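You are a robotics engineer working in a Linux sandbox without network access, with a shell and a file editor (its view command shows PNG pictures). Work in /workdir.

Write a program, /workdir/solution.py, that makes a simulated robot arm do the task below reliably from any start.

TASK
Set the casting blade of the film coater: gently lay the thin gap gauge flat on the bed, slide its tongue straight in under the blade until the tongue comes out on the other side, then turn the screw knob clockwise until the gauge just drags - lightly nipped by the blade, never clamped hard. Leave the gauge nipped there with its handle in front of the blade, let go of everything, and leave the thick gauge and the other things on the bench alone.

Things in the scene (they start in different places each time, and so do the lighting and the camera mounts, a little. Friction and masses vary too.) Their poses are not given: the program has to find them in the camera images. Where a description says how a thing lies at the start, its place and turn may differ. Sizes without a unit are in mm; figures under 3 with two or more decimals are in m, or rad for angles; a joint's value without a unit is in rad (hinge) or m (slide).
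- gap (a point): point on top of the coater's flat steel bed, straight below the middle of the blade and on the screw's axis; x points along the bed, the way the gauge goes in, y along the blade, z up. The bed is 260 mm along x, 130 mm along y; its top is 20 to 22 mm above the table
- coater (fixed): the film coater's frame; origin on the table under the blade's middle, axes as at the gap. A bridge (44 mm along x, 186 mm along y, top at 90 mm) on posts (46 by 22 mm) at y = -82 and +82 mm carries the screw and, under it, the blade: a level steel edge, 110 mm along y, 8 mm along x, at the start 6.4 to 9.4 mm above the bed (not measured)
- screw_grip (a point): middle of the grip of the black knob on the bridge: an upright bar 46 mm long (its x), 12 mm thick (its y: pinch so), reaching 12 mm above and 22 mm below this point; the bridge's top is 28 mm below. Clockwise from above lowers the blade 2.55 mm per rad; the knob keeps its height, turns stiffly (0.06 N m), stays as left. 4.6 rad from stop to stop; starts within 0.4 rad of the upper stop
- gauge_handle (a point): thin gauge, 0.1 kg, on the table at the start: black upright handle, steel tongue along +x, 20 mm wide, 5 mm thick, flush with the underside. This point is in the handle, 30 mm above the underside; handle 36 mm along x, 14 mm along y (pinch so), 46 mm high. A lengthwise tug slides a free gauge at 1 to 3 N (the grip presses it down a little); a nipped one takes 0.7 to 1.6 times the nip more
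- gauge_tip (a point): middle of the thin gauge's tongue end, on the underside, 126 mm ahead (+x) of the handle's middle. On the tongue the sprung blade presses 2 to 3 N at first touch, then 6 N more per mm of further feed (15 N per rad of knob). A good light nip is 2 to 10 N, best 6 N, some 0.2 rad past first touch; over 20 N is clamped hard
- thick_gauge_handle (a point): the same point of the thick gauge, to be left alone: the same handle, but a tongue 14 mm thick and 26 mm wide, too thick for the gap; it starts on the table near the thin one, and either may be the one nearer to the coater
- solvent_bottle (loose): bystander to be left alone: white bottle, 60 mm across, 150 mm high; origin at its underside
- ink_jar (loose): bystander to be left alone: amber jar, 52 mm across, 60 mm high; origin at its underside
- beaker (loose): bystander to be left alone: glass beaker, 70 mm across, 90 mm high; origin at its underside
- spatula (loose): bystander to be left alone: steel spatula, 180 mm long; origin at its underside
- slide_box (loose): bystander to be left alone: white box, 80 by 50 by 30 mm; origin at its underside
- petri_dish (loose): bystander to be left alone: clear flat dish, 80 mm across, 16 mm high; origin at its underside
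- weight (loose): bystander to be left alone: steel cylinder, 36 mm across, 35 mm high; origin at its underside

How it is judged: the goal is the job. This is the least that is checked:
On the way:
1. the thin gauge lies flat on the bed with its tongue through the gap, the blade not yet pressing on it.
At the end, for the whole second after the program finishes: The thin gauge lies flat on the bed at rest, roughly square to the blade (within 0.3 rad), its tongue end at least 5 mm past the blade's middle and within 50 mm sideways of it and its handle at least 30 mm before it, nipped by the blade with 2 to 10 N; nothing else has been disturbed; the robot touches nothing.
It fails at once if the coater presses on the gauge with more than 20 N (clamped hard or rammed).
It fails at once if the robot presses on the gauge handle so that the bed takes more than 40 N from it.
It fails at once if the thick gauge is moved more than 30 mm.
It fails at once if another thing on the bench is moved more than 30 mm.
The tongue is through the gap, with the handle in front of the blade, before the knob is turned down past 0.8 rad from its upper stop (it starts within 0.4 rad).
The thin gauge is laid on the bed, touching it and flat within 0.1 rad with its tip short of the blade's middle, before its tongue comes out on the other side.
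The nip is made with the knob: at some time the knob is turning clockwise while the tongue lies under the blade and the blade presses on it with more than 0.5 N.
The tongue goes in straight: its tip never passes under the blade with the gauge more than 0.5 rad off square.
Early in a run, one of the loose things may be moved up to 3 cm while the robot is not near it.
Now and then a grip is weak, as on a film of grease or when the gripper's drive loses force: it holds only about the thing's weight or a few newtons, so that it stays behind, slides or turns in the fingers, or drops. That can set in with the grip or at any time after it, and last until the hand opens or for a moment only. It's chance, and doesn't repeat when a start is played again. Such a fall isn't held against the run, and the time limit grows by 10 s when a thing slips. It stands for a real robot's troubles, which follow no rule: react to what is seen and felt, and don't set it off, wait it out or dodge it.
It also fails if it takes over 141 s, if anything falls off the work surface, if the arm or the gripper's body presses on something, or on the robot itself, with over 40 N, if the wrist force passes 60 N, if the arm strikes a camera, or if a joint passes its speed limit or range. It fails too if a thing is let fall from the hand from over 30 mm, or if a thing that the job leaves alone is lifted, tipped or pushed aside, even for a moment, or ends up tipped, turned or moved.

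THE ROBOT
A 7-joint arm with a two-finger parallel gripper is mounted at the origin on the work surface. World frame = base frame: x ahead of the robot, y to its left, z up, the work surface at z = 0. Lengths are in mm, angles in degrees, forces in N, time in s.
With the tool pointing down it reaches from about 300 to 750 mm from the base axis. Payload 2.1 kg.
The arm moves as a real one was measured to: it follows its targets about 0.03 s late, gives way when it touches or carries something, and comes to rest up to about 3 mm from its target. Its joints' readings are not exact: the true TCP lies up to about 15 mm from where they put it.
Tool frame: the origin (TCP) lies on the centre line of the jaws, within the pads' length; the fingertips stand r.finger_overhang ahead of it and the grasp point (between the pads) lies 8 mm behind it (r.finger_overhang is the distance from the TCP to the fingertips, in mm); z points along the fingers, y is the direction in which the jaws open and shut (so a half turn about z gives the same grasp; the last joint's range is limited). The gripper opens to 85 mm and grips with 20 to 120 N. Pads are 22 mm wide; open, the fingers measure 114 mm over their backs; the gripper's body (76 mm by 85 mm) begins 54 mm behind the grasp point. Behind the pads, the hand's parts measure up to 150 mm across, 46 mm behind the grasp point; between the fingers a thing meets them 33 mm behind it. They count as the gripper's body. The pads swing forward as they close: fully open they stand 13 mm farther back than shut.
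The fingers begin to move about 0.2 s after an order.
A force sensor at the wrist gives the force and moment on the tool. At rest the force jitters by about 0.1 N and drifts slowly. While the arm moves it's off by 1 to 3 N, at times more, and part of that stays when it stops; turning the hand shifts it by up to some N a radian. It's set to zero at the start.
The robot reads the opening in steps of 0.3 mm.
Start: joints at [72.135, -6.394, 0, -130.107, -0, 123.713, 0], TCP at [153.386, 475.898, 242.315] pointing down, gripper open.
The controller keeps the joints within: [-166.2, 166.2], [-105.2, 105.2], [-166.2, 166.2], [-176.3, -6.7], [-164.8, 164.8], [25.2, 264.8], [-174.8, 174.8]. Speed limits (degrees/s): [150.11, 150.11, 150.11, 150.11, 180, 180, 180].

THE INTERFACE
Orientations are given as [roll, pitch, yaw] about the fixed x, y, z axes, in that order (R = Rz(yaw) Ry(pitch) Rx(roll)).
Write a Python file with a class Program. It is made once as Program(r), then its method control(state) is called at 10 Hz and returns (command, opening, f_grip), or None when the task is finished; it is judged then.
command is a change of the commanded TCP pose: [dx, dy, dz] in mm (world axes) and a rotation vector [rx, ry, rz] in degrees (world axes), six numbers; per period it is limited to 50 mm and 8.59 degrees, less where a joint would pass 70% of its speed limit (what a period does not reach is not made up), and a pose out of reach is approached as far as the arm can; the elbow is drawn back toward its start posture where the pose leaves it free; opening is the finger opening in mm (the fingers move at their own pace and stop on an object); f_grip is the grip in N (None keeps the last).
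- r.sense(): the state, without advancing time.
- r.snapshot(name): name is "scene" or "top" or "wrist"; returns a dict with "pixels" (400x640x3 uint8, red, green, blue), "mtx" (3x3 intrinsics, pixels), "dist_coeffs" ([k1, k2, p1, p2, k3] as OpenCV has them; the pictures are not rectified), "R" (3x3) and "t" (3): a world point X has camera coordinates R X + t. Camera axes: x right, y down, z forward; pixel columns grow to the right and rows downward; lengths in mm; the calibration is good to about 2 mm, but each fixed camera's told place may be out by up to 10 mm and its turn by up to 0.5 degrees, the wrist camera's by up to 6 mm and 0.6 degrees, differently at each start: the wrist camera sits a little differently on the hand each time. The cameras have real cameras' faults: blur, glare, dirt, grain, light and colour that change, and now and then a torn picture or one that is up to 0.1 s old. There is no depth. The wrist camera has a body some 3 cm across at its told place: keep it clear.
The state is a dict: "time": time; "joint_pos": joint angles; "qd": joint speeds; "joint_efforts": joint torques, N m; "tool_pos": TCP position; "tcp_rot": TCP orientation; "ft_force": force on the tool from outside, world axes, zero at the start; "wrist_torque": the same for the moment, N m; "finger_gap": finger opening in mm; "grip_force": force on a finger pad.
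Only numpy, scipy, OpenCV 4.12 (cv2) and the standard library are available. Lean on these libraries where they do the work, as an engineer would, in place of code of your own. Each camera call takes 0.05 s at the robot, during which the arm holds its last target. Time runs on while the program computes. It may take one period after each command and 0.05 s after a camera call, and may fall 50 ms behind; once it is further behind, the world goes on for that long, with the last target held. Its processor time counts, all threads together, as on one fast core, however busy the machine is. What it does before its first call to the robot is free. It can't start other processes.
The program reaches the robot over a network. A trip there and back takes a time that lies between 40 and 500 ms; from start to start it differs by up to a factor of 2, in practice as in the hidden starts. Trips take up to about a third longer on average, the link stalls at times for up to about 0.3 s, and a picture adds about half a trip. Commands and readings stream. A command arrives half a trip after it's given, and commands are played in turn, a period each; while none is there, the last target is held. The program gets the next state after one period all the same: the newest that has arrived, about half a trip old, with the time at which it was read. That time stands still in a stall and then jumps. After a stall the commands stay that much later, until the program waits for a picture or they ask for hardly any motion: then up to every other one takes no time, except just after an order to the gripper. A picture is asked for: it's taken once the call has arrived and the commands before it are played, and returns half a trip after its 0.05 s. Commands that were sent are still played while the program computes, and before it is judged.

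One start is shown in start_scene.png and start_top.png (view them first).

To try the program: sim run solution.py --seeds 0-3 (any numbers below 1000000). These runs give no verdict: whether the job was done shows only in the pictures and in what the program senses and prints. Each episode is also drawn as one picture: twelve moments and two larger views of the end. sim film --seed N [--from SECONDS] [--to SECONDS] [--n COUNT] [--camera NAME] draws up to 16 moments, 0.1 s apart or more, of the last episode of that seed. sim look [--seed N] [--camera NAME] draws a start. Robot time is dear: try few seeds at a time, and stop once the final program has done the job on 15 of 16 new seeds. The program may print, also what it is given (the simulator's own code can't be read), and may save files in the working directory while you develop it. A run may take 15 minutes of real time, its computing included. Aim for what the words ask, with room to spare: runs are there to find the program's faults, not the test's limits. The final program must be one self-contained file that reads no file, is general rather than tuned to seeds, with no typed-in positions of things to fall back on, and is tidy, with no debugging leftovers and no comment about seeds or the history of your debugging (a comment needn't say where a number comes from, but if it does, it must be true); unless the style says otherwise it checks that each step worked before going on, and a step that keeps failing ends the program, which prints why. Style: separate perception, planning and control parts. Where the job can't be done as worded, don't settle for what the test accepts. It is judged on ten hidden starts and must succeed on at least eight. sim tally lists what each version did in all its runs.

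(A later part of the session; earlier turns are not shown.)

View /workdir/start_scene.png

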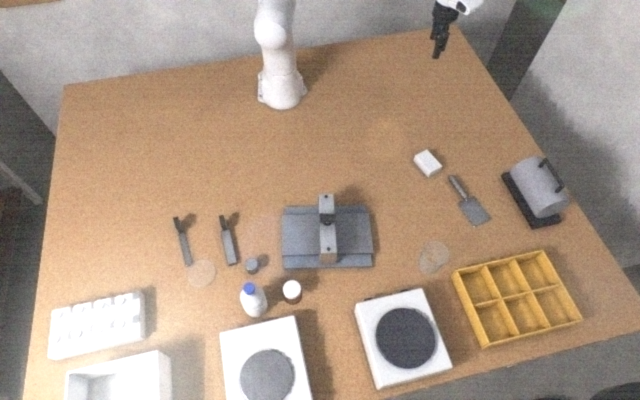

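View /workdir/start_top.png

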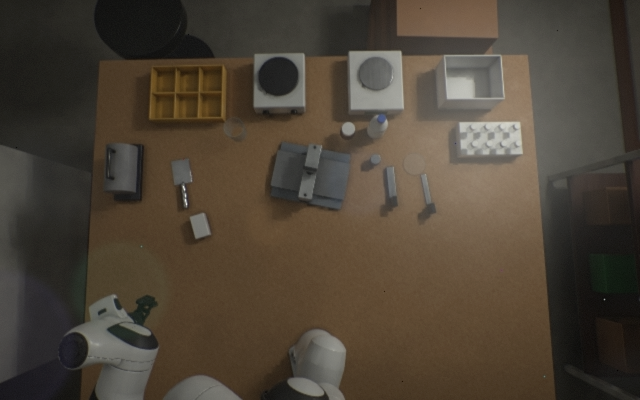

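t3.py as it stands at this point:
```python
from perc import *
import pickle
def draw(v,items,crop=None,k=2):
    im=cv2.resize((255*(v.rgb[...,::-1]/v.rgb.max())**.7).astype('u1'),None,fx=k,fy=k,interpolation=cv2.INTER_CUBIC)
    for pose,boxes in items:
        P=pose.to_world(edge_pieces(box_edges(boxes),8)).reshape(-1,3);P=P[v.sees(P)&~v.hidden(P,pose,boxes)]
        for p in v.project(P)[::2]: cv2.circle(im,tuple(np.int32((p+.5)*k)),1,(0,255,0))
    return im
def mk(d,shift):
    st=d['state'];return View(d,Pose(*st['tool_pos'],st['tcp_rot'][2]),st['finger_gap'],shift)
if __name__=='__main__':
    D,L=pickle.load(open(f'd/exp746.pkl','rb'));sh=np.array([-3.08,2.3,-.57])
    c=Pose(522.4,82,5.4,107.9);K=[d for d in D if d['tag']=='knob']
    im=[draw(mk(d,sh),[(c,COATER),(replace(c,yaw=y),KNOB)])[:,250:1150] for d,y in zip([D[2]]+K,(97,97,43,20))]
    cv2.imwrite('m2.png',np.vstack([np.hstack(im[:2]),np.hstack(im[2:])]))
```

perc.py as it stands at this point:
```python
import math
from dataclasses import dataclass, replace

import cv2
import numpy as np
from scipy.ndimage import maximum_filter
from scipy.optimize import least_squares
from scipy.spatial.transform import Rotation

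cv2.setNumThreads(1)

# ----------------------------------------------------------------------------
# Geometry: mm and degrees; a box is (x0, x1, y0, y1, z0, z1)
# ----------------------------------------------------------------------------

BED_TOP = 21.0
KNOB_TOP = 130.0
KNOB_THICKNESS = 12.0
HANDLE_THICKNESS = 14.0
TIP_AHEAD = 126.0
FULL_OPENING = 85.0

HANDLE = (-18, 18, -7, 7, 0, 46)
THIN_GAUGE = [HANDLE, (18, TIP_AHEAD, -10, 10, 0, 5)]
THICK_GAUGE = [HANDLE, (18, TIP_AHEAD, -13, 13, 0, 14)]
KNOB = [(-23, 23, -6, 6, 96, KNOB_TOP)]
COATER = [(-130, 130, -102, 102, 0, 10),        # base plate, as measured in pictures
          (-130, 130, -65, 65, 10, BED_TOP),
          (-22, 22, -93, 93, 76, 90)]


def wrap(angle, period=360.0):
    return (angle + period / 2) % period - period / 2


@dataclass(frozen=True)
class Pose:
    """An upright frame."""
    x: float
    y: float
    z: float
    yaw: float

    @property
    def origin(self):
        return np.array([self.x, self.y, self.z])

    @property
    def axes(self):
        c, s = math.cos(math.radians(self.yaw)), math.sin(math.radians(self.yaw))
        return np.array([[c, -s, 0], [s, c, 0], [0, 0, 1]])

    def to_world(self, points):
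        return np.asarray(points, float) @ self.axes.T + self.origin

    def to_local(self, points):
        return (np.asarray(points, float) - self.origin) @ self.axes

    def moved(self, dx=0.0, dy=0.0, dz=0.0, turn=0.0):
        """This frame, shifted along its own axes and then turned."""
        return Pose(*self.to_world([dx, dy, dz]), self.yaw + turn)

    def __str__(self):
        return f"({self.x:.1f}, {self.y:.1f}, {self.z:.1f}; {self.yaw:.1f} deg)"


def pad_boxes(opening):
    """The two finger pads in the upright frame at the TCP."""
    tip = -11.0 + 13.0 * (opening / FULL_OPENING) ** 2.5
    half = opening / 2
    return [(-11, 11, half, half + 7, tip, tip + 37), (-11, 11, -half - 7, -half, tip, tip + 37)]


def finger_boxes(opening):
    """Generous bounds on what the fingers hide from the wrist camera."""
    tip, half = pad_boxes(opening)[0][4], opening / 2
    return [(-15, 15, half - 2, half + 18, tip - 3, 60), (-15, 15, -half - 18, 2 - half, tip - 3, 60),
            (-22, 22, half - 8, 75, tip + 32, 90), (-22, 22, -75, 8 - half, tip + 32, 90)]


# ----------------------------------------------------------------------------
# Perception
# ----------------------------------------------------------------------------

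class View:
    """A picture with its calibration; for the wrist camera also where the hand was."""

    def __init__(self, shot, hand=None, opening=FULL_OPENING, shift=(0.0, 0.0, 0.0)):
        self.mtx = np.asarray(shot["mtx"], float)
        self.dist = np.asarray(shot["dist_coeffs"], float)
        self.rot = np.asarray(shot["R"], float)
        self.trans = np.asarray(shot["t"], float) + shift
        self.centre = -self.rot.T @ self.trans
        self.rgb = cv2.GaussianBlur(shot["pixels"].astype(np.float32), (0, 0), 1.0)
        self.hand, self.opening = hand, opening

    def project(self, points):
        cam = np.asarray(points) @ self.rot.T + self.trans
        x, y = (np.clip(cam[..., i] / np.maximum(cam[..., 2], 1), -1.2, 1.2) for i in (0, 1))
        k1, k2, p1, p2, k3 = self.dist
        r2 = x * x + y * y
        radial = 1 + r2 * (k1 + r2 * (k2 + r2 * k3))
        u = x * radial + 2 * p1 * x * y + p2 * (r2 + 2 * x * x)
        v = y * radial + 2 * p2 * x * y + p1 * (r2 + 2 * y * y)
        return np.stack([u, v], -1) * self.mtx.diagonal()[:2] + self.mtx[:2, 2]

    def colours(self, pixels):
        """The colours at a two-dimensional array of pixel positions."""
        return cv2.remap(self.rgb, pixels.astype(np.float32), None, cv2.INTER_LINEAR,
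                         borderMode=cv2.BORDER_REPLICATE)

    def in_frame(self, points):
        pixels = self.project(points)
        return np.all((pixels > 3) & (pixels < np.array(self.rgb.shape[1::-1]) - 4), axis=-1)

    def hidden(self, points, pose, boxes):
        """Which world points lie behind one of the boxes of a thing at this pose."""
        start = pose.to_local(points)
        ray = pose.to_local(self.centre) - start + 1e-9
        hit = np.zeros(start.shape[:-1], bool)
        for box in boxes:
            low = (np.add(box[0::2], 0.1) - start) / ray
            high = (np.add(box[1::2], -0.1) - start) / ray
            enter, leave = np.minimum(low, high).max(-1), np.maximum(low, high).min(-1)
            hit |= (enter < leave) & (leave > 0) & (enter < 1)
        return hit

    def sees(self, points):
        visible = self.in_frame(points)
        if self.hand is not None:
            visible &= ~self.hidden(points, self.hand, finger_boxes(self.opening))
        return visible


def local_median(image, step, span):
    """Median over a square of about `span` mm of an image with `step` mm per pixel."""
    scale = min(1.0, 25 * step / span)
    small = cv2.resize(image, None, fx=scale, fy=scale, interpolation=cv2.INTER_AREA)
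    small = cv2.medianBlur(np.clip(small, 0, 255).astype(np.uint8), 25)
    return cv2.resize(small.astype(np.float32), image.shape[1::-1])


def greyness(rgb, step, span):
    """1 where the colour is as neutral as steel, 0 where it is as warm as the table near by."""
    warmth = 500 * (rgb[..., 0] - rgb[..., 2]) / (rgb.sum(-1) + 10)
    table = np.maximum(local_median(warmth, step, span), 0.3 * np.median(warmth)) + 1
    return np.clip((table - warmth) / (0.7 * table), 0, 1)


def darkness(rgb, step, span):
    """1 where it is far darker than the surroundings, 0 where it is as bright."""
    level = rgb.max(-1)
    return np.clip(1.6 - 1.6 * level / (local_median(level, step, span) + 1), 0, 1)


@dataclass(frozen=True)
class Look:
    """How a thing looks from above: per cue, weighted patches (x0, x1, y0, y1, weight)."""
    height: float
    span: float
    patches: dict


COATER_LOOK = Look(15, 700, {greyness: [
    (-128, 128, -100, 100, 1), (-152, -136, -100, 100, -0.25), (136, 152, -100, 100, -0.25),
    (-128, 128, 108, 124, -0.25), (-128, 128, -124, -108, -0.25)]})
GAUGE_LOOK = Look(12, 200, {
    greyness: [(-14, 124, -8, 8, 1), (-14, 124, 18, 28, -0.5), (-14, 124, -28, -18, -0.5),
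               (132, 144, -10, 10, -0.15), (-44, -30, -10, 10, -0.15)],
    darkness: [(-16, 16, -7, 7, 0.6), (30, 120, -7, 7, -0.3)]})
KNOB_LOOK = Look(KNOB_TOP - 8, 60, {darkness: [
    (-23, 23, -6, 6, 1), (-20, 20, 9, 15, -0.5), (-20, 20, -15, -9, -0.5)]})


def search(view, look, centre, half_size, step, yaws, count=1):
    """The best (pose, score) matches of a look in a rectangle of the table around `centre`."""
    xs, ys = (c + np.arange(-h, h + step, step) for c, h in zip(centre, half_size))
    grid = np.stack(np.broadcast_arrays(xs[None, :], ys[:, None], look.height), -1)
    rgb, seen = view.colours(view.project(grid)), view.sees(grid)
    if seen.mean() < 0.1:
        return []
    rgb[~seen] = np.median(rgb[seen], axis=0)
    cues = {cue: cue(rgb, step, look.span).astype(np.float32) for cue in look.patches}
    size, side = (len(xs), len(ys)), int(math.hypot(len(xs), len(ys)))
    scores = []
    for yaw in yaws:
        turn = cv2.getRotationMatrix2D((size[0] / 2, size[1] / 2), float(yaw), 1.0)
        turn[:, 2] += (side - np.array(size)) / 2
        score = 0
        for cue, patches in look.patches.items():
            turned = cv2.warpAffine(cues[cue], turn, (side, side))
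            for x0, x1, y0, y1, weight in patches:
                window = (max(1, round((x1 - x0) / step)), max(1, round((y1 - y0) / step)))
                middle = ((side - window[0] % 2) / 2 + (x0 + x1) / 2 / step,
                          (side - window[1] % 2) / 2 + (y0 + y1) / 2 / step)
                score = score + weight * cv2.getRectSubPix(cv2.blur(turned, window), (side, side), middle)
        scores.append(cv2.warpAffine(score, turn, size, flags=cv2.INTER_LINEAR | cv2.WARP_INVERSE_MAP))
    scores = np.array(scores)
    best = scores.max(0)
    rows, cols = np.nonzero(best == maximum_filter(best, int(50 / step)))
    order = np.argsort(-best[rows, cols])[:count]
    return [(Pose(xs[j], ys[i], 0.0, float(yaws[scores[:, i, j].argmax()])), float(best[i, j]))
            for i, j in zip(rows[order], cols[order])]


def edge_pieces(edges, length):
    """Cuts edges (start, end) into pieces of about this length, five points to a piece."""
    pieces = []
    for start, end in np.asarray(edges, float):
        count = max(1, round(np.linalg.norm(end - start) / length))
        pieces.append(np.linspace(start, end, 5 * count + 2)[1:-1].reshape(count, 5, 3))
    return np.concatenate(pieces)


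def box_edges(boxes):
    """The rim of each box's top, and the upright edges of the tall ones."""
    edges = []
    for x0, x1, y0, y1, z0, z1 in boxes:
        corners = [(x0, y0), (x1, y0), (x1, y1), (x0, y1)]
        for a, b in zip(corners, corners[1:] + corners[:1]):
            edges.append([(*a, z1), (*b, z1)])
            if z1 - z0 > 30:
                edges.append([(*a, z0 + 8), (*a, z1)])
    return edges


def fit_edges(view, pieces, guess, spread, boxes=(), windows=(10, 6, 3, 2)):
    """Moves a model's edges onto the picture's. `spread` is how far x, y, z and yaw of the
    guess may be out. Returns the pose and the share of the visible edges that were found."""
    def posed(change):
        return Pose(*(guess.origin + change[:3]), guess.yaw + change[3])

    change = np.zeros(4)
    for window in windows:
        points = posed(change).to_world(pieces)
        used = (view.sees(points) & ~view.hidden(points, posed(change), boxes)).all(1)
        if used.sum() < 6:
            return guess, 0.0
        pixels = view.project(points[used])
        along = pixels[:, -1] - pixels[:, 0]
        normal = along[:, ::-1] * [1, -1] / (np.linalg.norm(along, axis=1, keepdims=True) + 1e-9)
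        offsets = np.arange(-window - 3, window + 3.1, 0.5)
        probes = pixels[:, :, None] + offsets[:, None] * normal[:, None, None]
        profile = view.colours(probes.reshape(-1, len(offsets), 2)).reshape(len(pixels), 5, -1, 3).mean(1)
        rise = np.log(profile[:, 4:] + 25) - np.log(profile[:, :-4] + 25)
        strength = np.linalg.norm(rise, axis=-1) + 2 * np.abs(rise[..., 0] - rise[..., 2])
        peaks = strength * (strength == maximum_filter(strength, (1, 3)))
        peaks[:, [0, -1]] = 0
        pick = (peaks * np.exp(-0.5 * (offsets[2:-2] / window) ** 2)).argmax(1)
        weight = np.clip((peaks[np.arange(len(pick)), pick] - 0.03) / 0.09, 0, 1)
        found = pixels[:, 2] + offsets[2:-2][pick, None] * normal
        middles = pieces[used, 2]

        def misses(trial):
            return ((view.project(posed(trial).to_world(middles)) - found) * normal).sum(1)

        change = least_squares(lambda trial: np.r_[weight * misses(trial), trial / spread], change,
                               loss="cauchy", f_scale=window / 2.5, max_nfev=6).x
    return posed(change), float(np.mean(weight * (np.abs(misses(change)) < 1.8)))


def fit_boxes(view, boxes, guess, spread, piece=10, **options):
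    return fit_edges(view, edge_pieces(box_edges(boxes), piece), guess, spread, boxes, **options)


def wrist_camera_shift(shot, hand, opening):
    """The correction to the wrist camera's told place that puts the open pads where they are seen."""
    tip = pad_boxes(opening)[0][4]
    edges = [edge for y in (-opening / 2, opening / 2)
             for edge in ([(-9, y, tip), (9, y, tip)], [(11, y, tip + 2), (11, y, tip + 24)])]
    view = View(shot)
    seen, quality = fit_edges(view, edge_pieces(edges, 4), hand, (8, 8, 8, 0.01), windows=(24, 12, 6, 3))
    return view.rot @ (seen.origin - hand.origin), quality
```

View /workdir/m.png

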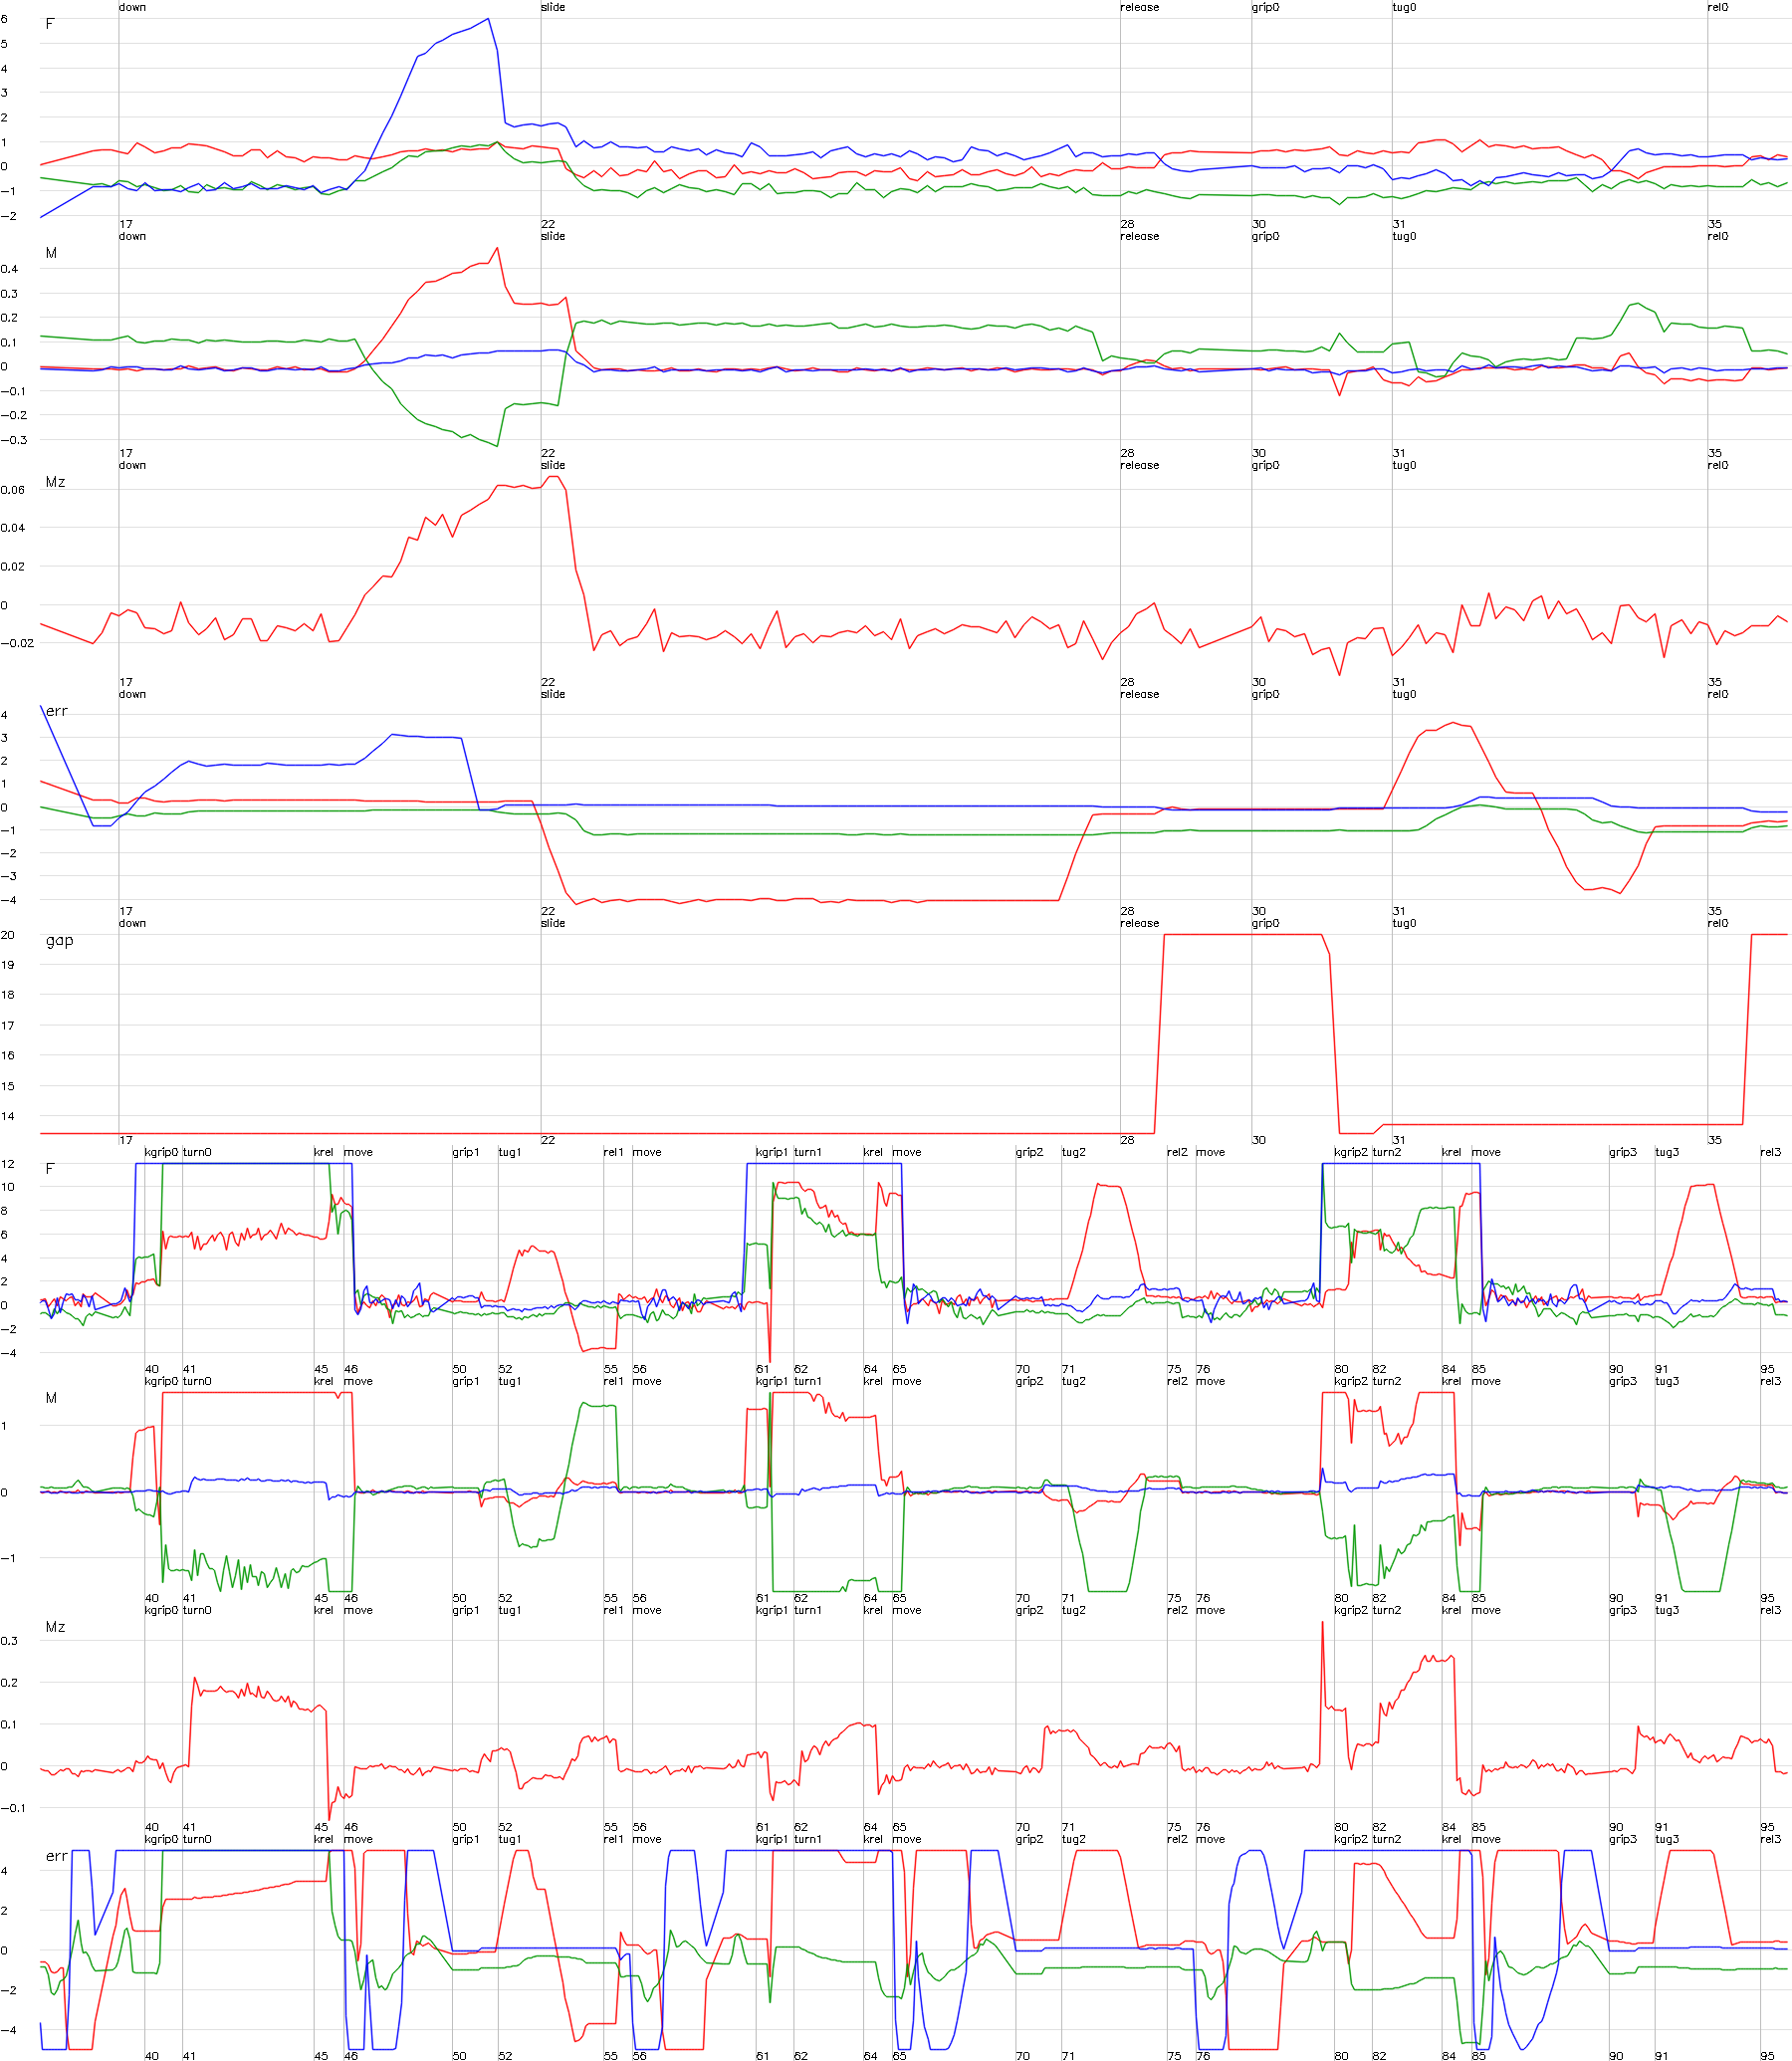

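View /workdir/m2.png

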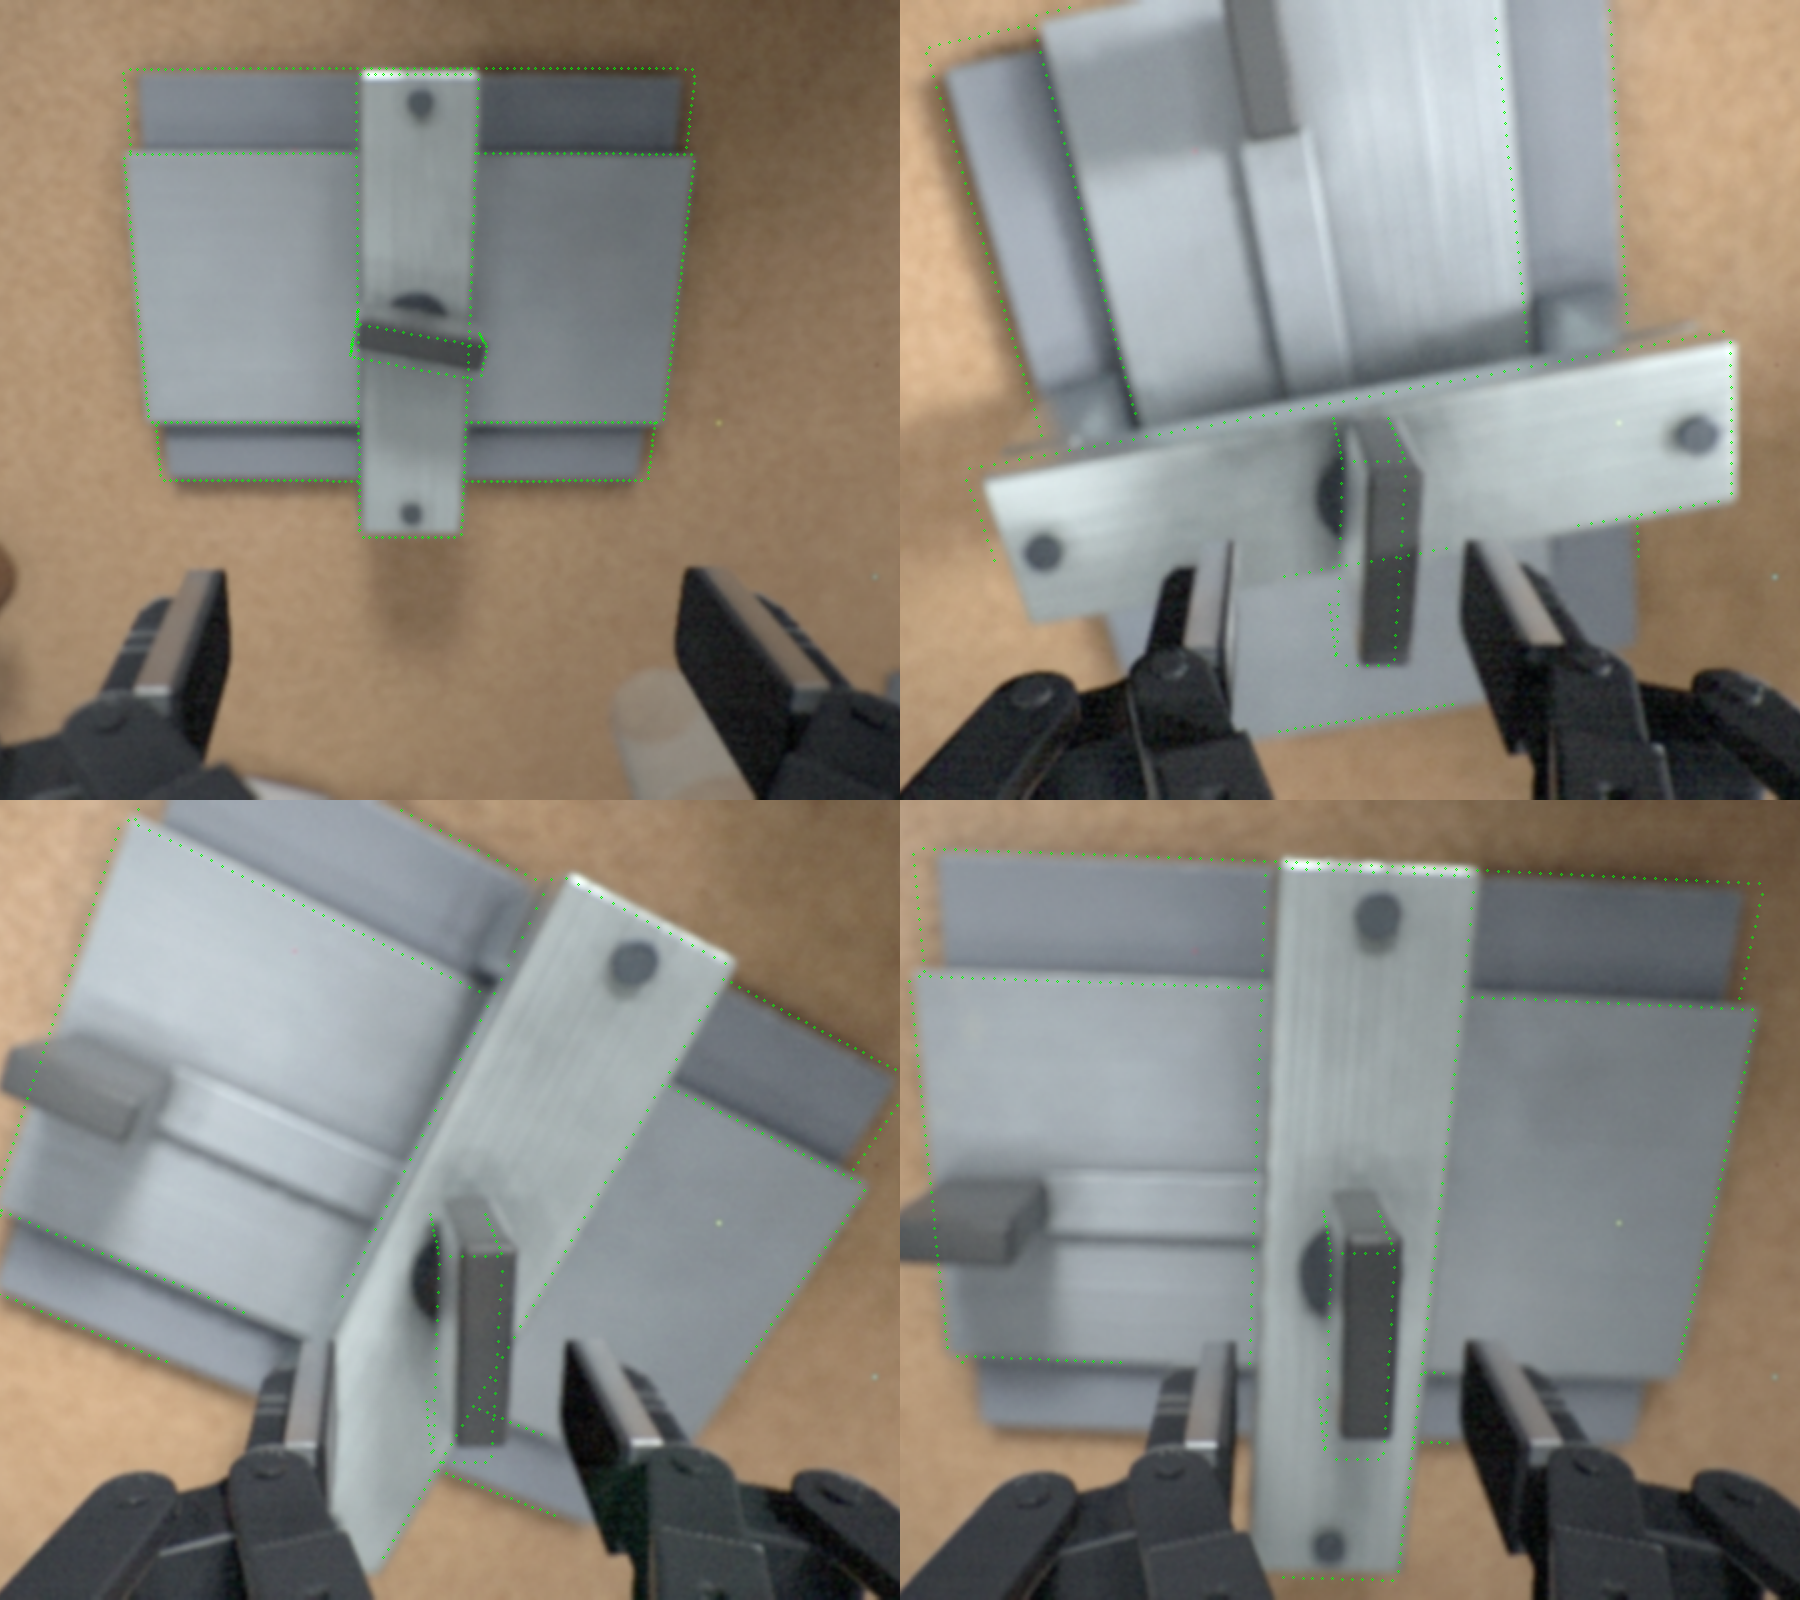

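```bash
cd /workdir; python3 - <<'E'
s=open('perc.py').read()
s=s.replace("(-130, 130, -102, 102, 0, 10), ","(-126, 126, -100, 100, 0, 10), ")
s=s.replace("THICK_GAUGE = [HANDLE, (18, TIP_AHEAD, -13, 13, 0, 14)]\n","")
s=s.replace("KNOB = [(-23, 23, -6, 6, 96, KNOB_TOP)]","KNOB = [(-22.3, 22.3, -5.5, 5.5, 96, KNOB_TOP)]  # less its chamfers")
s=s.replace("HANDLE = (-18, 18, -7, 7, 0, 46)","HANDLE = (-17.5, 17.5, -6.5, 6.5, 0, 46)        # less its chamfers")
s=s.replace("(-128, 128, -100, 100, 1)","(-126, 126, -98, 98, 1)")
s=s.replace('''weighted patches (x0, x1, y0, y1, weight)."""
    height: float
    span: float
    patches: dict
''','''weighted patches (x0, x1, y0, y1, weight)."""
    height: float       # of the plane in which the patches lie
    span: float         # of the surroundings the cues compare with
    patches: dict
    middle: float = 0.0  # x of the thing's middle, which the search turns about
''').replace("(30, 120, -7, 7, -0.3)]})","(30, 120, -7, 7, -0.3)]}, middle=54)")
s=s.replace("(x0 + x1) / 2 / step,","((x0 + x1) / 2 - look.middle) / step,")
s=s.replace('''    return [(Pose(xs[j], ys[i], 0.0, float(yaws[scores[:, i, j].argmax()])), float(best[i, j]))
            for i, j in zip(rows[order], cols[order])]''','''    return [(Pose(xs[j], ys[i], floor, yaws[scores[:, i, j].argmax()]).moved(-look.middle), best[i, j])
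            for i, j in zip(rows[order], cols[order])]''')
s=s.replace('''def search(view, look, centre, half_size, step, yaws, count=1):
    """The best (pose, score) matches of a look in a rectangle of the table around `centre`."""
    xs, ys = (c + np.arange(-h, h + step, step) for c, h in zip(centre, half_size))
''','''def search(view, look, centre, half_size, step, yaws, count=1):
    """The best (pose, score) matches of a look in a level rectangle around `centre`."""
    xs, ys = (c + np.arange(-h, h + step, step) for c, h in zip(centre, half_size))
    floor = centre[2]
''').replace("ys[:, None], look.height)","ys[:, None], floor + look.height)")
s=s.replace("rise = np.log(profile[:, 4:] + 25) - np.log(profile[:, :-4] + 25)","rise = (profile[:, 4:] - profile[:, :-4]) / (profile.mean(1, keepdims=True) + 25)")
a=s.index("        change = least_squares(");b=s.index("    return posed(change), float")
s=s[:a]+'''        def residuals(trial):
            miss, scale = misses(trial), window / 2.5
            robust = np.sign(miss) * scale * np.sqrt(np.log1p((miss / scale) ** 2))
            return np.r_[weight * robust, 2 * trial / spread]

        change = least_squares(residuals, change, method="lm", max_nfev=30).x
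'''+s[b:]
s+='''

def tongue_width(view, gauge):
    """Width of the steel strip at half contrast, measured so that shadows on the table don't count."""
    across = np.arange(-24, 24.1, 0.25)
    grid = gauge.to_world(np.stack(np.broadcast_arrays(np.arange(35, 116, 2)[:, None], across, 5), -1))
    rows = view.sees(grid[:, np.abs(across) < 15]).all(1)
    if rows.sum() < 8:
        return math.inf
    red, _, blue = view.colours(view.project(grid[rows])).mean(0).T
    beside = np.abs(across) > 17
    steel = blue * np.median(red[beside] / (blue[beside] + 1)) - red
    level = np.median(steel[np.abs(across) < 6])
    return 0.25 * np.count_nonzero((steel > level / 2) & (np.abs(across) < 18))


def heel_shift(view, gauge):
    """How far the handle's lower rear edge is seen from where it should be, along the gauge."""
    along = np.arange(-34, -6, 0.25)
    grid = gauge.to_world(np.stack(np.broadcast_arrays(along, np.arange(-4, 5)[:, None], 0), -1))
    level = view.colours(view.project(grid)).mean((0, 2))
    return along[4 + np.argmax(level[:-8] - level[8:])] - HANDLE[0]
'''
open('perc.py','w').write(s)
E
cat > t4.py <<'E'
from t3 import *
import time
out=[]
for f in (1852,746,3080):
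    D,L=pickle.load(open(f'd/exp{f}.pkl','rb'));st=D[1]['state']
    sh,q=wrist_camera_shift(D[1],Pose(*st['tool_pos'],st['tcp_rot'][2]),85.4);print('---',sh,q)
    top=View(D[0]);c=search(top,COATER_LOOK,(510,0,0),(300,600),8,np.arange(0,180,6))[0][0]
    print([(str(p),round(s,2)) for p,s in search(top,GAUGE_LOOK,(560,0,0),(270,560),5,np.arange(0,360,8),4)])
    for d in D[2:]:
        v=mk(d,sh);h=v.hand;t=time.process_time()
        if d['tag']=='coater':
            c,s=search(v,COATER_LOOK,c.origin,(220,220),4,c.yaw+np.arange(-12,13,2))[0]
            c,q=fit_boxes(v,COATER,c,(20,20,20,10),piece=15);print('coater',c,s,q)
            k,q=max((fit_boxes(v,KNOB,c.moved(turn=a),(1,1,.1,30),piece=6,windows=(4,3,2)) for a in range(-84,96,12)),key=lambda x:x[1]);print('knob',k,q)
            out.append(draw(v,[(c,COATER),(k,KNOB)])[:600,350:1050])
        if d['tag']=='gauge':
            e=h.moved(-60,18);g,s=search(v,GAUGE_LOOK,replace(e,z=c.z).moved(54).origin,(115,115),2,e.yaw+np.arange(-12,13,2))[0]
            g,q=fit_boxes(v,THIN_GAUGE,g,(10,10,2,10),windows=(6,4,2));print('gauge',g,s,q,tongue_width(v,g))
            out.append(draw(v,[(g,THIN_GAUGE)])[:600,350:1050])
        if d['tag']=='hover':
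            g,q=fit_boxes(v,THIN_GAUGE,g,(10,10,.5,2),piece=6);print('hover',g,q,tongue_width(v,g))
            out.append(draw(v,[(g,THIN_GAUGE)])[200:,350:1050])
        if d['tag']=='held': rel=h.to_local(g.origin);print('heel',rel,heel_shift(v,g))
        if d['tag']=='held2': print('heel',heel_shift(v,h.moved(*rel)))
        if d['tag']=='in':
            g,q=fit_boxes(v,THIN_GAUGE,h.moved(*rel),(10,10,.3,2),piece=6,windows=(16,8,4,2));print('in',g,q,c.to_local(g.origin))
            out.append(draw(v,[(g,THIN_GAUGE)])[200:,350:1050])
        if d['tag']=='knob':
            c2,q=fit_boxes(v,COATER,c,(10,10,3,3),piece=15,windows=(14,8,4,2));print('c2',c2,q)
            k,q=fit_boxes(v,KNOB,replace(c2,yaw=h.yaw),(2,2,.1,30),piece=6,windows=(8,4,2));print('knob',k,q,h.yaw)
            out.append(draw(v,[(c2,COATER),(k,KNOB)])[200:,350:1050])
        print('   t',round(time.process_time()-t,2))
out=[cv2.resize(o,None,fx=.55,fy=.55,interpolation=cv2.INTER_AREA) for o in out]
while len(out)%5: out.append(out[0]*0)
cv2.imwrite('m.png',np.vstack([np.hstack(out[i:i+5]) for i in range(0,len(out),5)]))
E
python3 t4.py
```

View /workdir/m.png

```text
--- [ 2.80155597  3.35536401 -0.22421109] 1.0
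[('(429.2, -268.6, 0.0; 32.0 deg)', np.float32(1.33)), ('(523.1, -284.9, 0.0; 16.0 deg)', np.float32(1.15)), ('(756.3, -496.5, 0.0; 296.0 deg)', np.float32(0.72)), ('(671.5, -507.5, 0.0; 352.0 deg)', np.float32(0.69))]
coater (624.0, 82.6, 7.8; 72.8 deg) 0.91338766 0.9410373568534851
knob (624.0, 82.7, 7.8; 36.2 deg) 0.5037305355072021
   t 1.09
gauge (434.6, -289.9, 7.8; 31.3 deg) 1.4741802 0.9130434989929199 20.75
   t 0.16
gauge (525.0, -293.7, 7.6; 16.3 deg) 1.4986932 0.5619938373565674 28.25
   t 0.09
hover (523.5, -291.3, 7.5; 21.2 deg) 0.4939430356025696 inf
   t 0.07
heel [ -3.47985814  -1.22868763 -18.26503571] 0.5
   t 0.0
heel 1.0
   t 0.0
--- [-3.04627743  2.56727164  0.21841645] 1.0
[('(391.5, -287.5, 0.0; 352.0 deg)', np.float32(1.26)), ('(510.7, -373.0, 0.0; 336.0 deg)', np.float32(1.23)), ('(818.1, -196.0, 0.0; 272.0 deg)', np.float32(1.02)), ('(823.1, 189.0, 0.0; 272.0 deg)', np.float32(1.01))]
coater (522.0, 81.5, 6.8; 107.6 deg) 0.914924 0.8240628838539124
knob (520.3, 81.9, 6.8; 93.3 deg) 0.7018734812736511
   t 0.82
gauge (425.2, -314.0, 7.0; -10.5 deg) 1.4376688 1.0 19.75
   t 0.09
hover (422.7, -312.4, 7.0; -10.3 deg) 0.9193548560142517 19.75
   t 0.08
heel [ -1.76189213  -0.82391141 -20.62212936] 1.5
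   t 0.0
heel 0.25
   t 0.0
in (555.2, -17.0, 30.9; 107.7 deg) 0.5927722454071045 [-103.99839624   -1.85430399   24.076122  ]
   t 0.05
c2 (520.4, 83.6, 6.2; 108.0 deg) 0.8448740839958191
knob (518.5, 81.7, 6.2; 96.9 deg) 0.7542334794998169 97.03694008421866
   t 0.12
in (555.4, -17.8, 31.0; 108.1 deg) 0.5341864228248596 [-104.75284041   -1.7800257    24.16990504]
   t 0.05
c2 (520.6, 81.9, 6.6; 108.0 deg) 0.6466289162635803
knob (518.5, 82.9, 6.6; 43.7 deg) 0.7860420346260071 43.14537411022046
   t 0.09
in (556.5, -21.2, 31.0; 108.3 deg) 0.5489656925201416 [-108.37049445   -1.846483     24.16658767]
   t 0.05
c2 (520.1, 81.9, 6.0; 107.8 deg) 0.8648468255996704
knob (518.7, 82.8, 6.0; 20.4 deg) 0.800000011920929 20.16187438852806
   t 0.1
in (555.1, -16.3, 31.0; 108.0 deg) 0.557838499546051 [-103.23742955   -1.9511251    24.16520647]
   t 0.06
--- [1.58657845 4.57607313 2.09690906] 1.0
[('(536.5, -302.5, 0.0; 8.0 deg)', np.float32(1.22)), ('(418.1, -345.1, 0.0; 344.0 deg)', np.float32(1.21)), ('(446.5, 252.5, 0.0; 352.0 deg)', np.float32(0.68)), ('(671.0, -550.0, 0.0; 0.0 deg)', np.float32(0.6))]
coater (495.8, 117.9, 4.7; 75.3 deg) 0.8715403 0.9370374083518982
knob (494.5, 118.7, 4.7; 66.4 deg) 0.6162675023078918
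   t 0.59
gauge (432.1, -338.1, 5.1; -18.6 deg) 1.3409226 0.9114122986793518 21.75
   t 0.09
gauge (528.0, -301.9, 4.7; 9.3 deg) 1.3391087 0.5686661005020142 28.5
   t 0.09
hover (527.5, -301.1, 4.6; 9.7 deg) 0.5219796299934387 28.25
   t 0.07
heel [  1.87128644   6.22625008 -44.65997316] 0.25
   t 0.0
heel 3.75
   t 0.0
```

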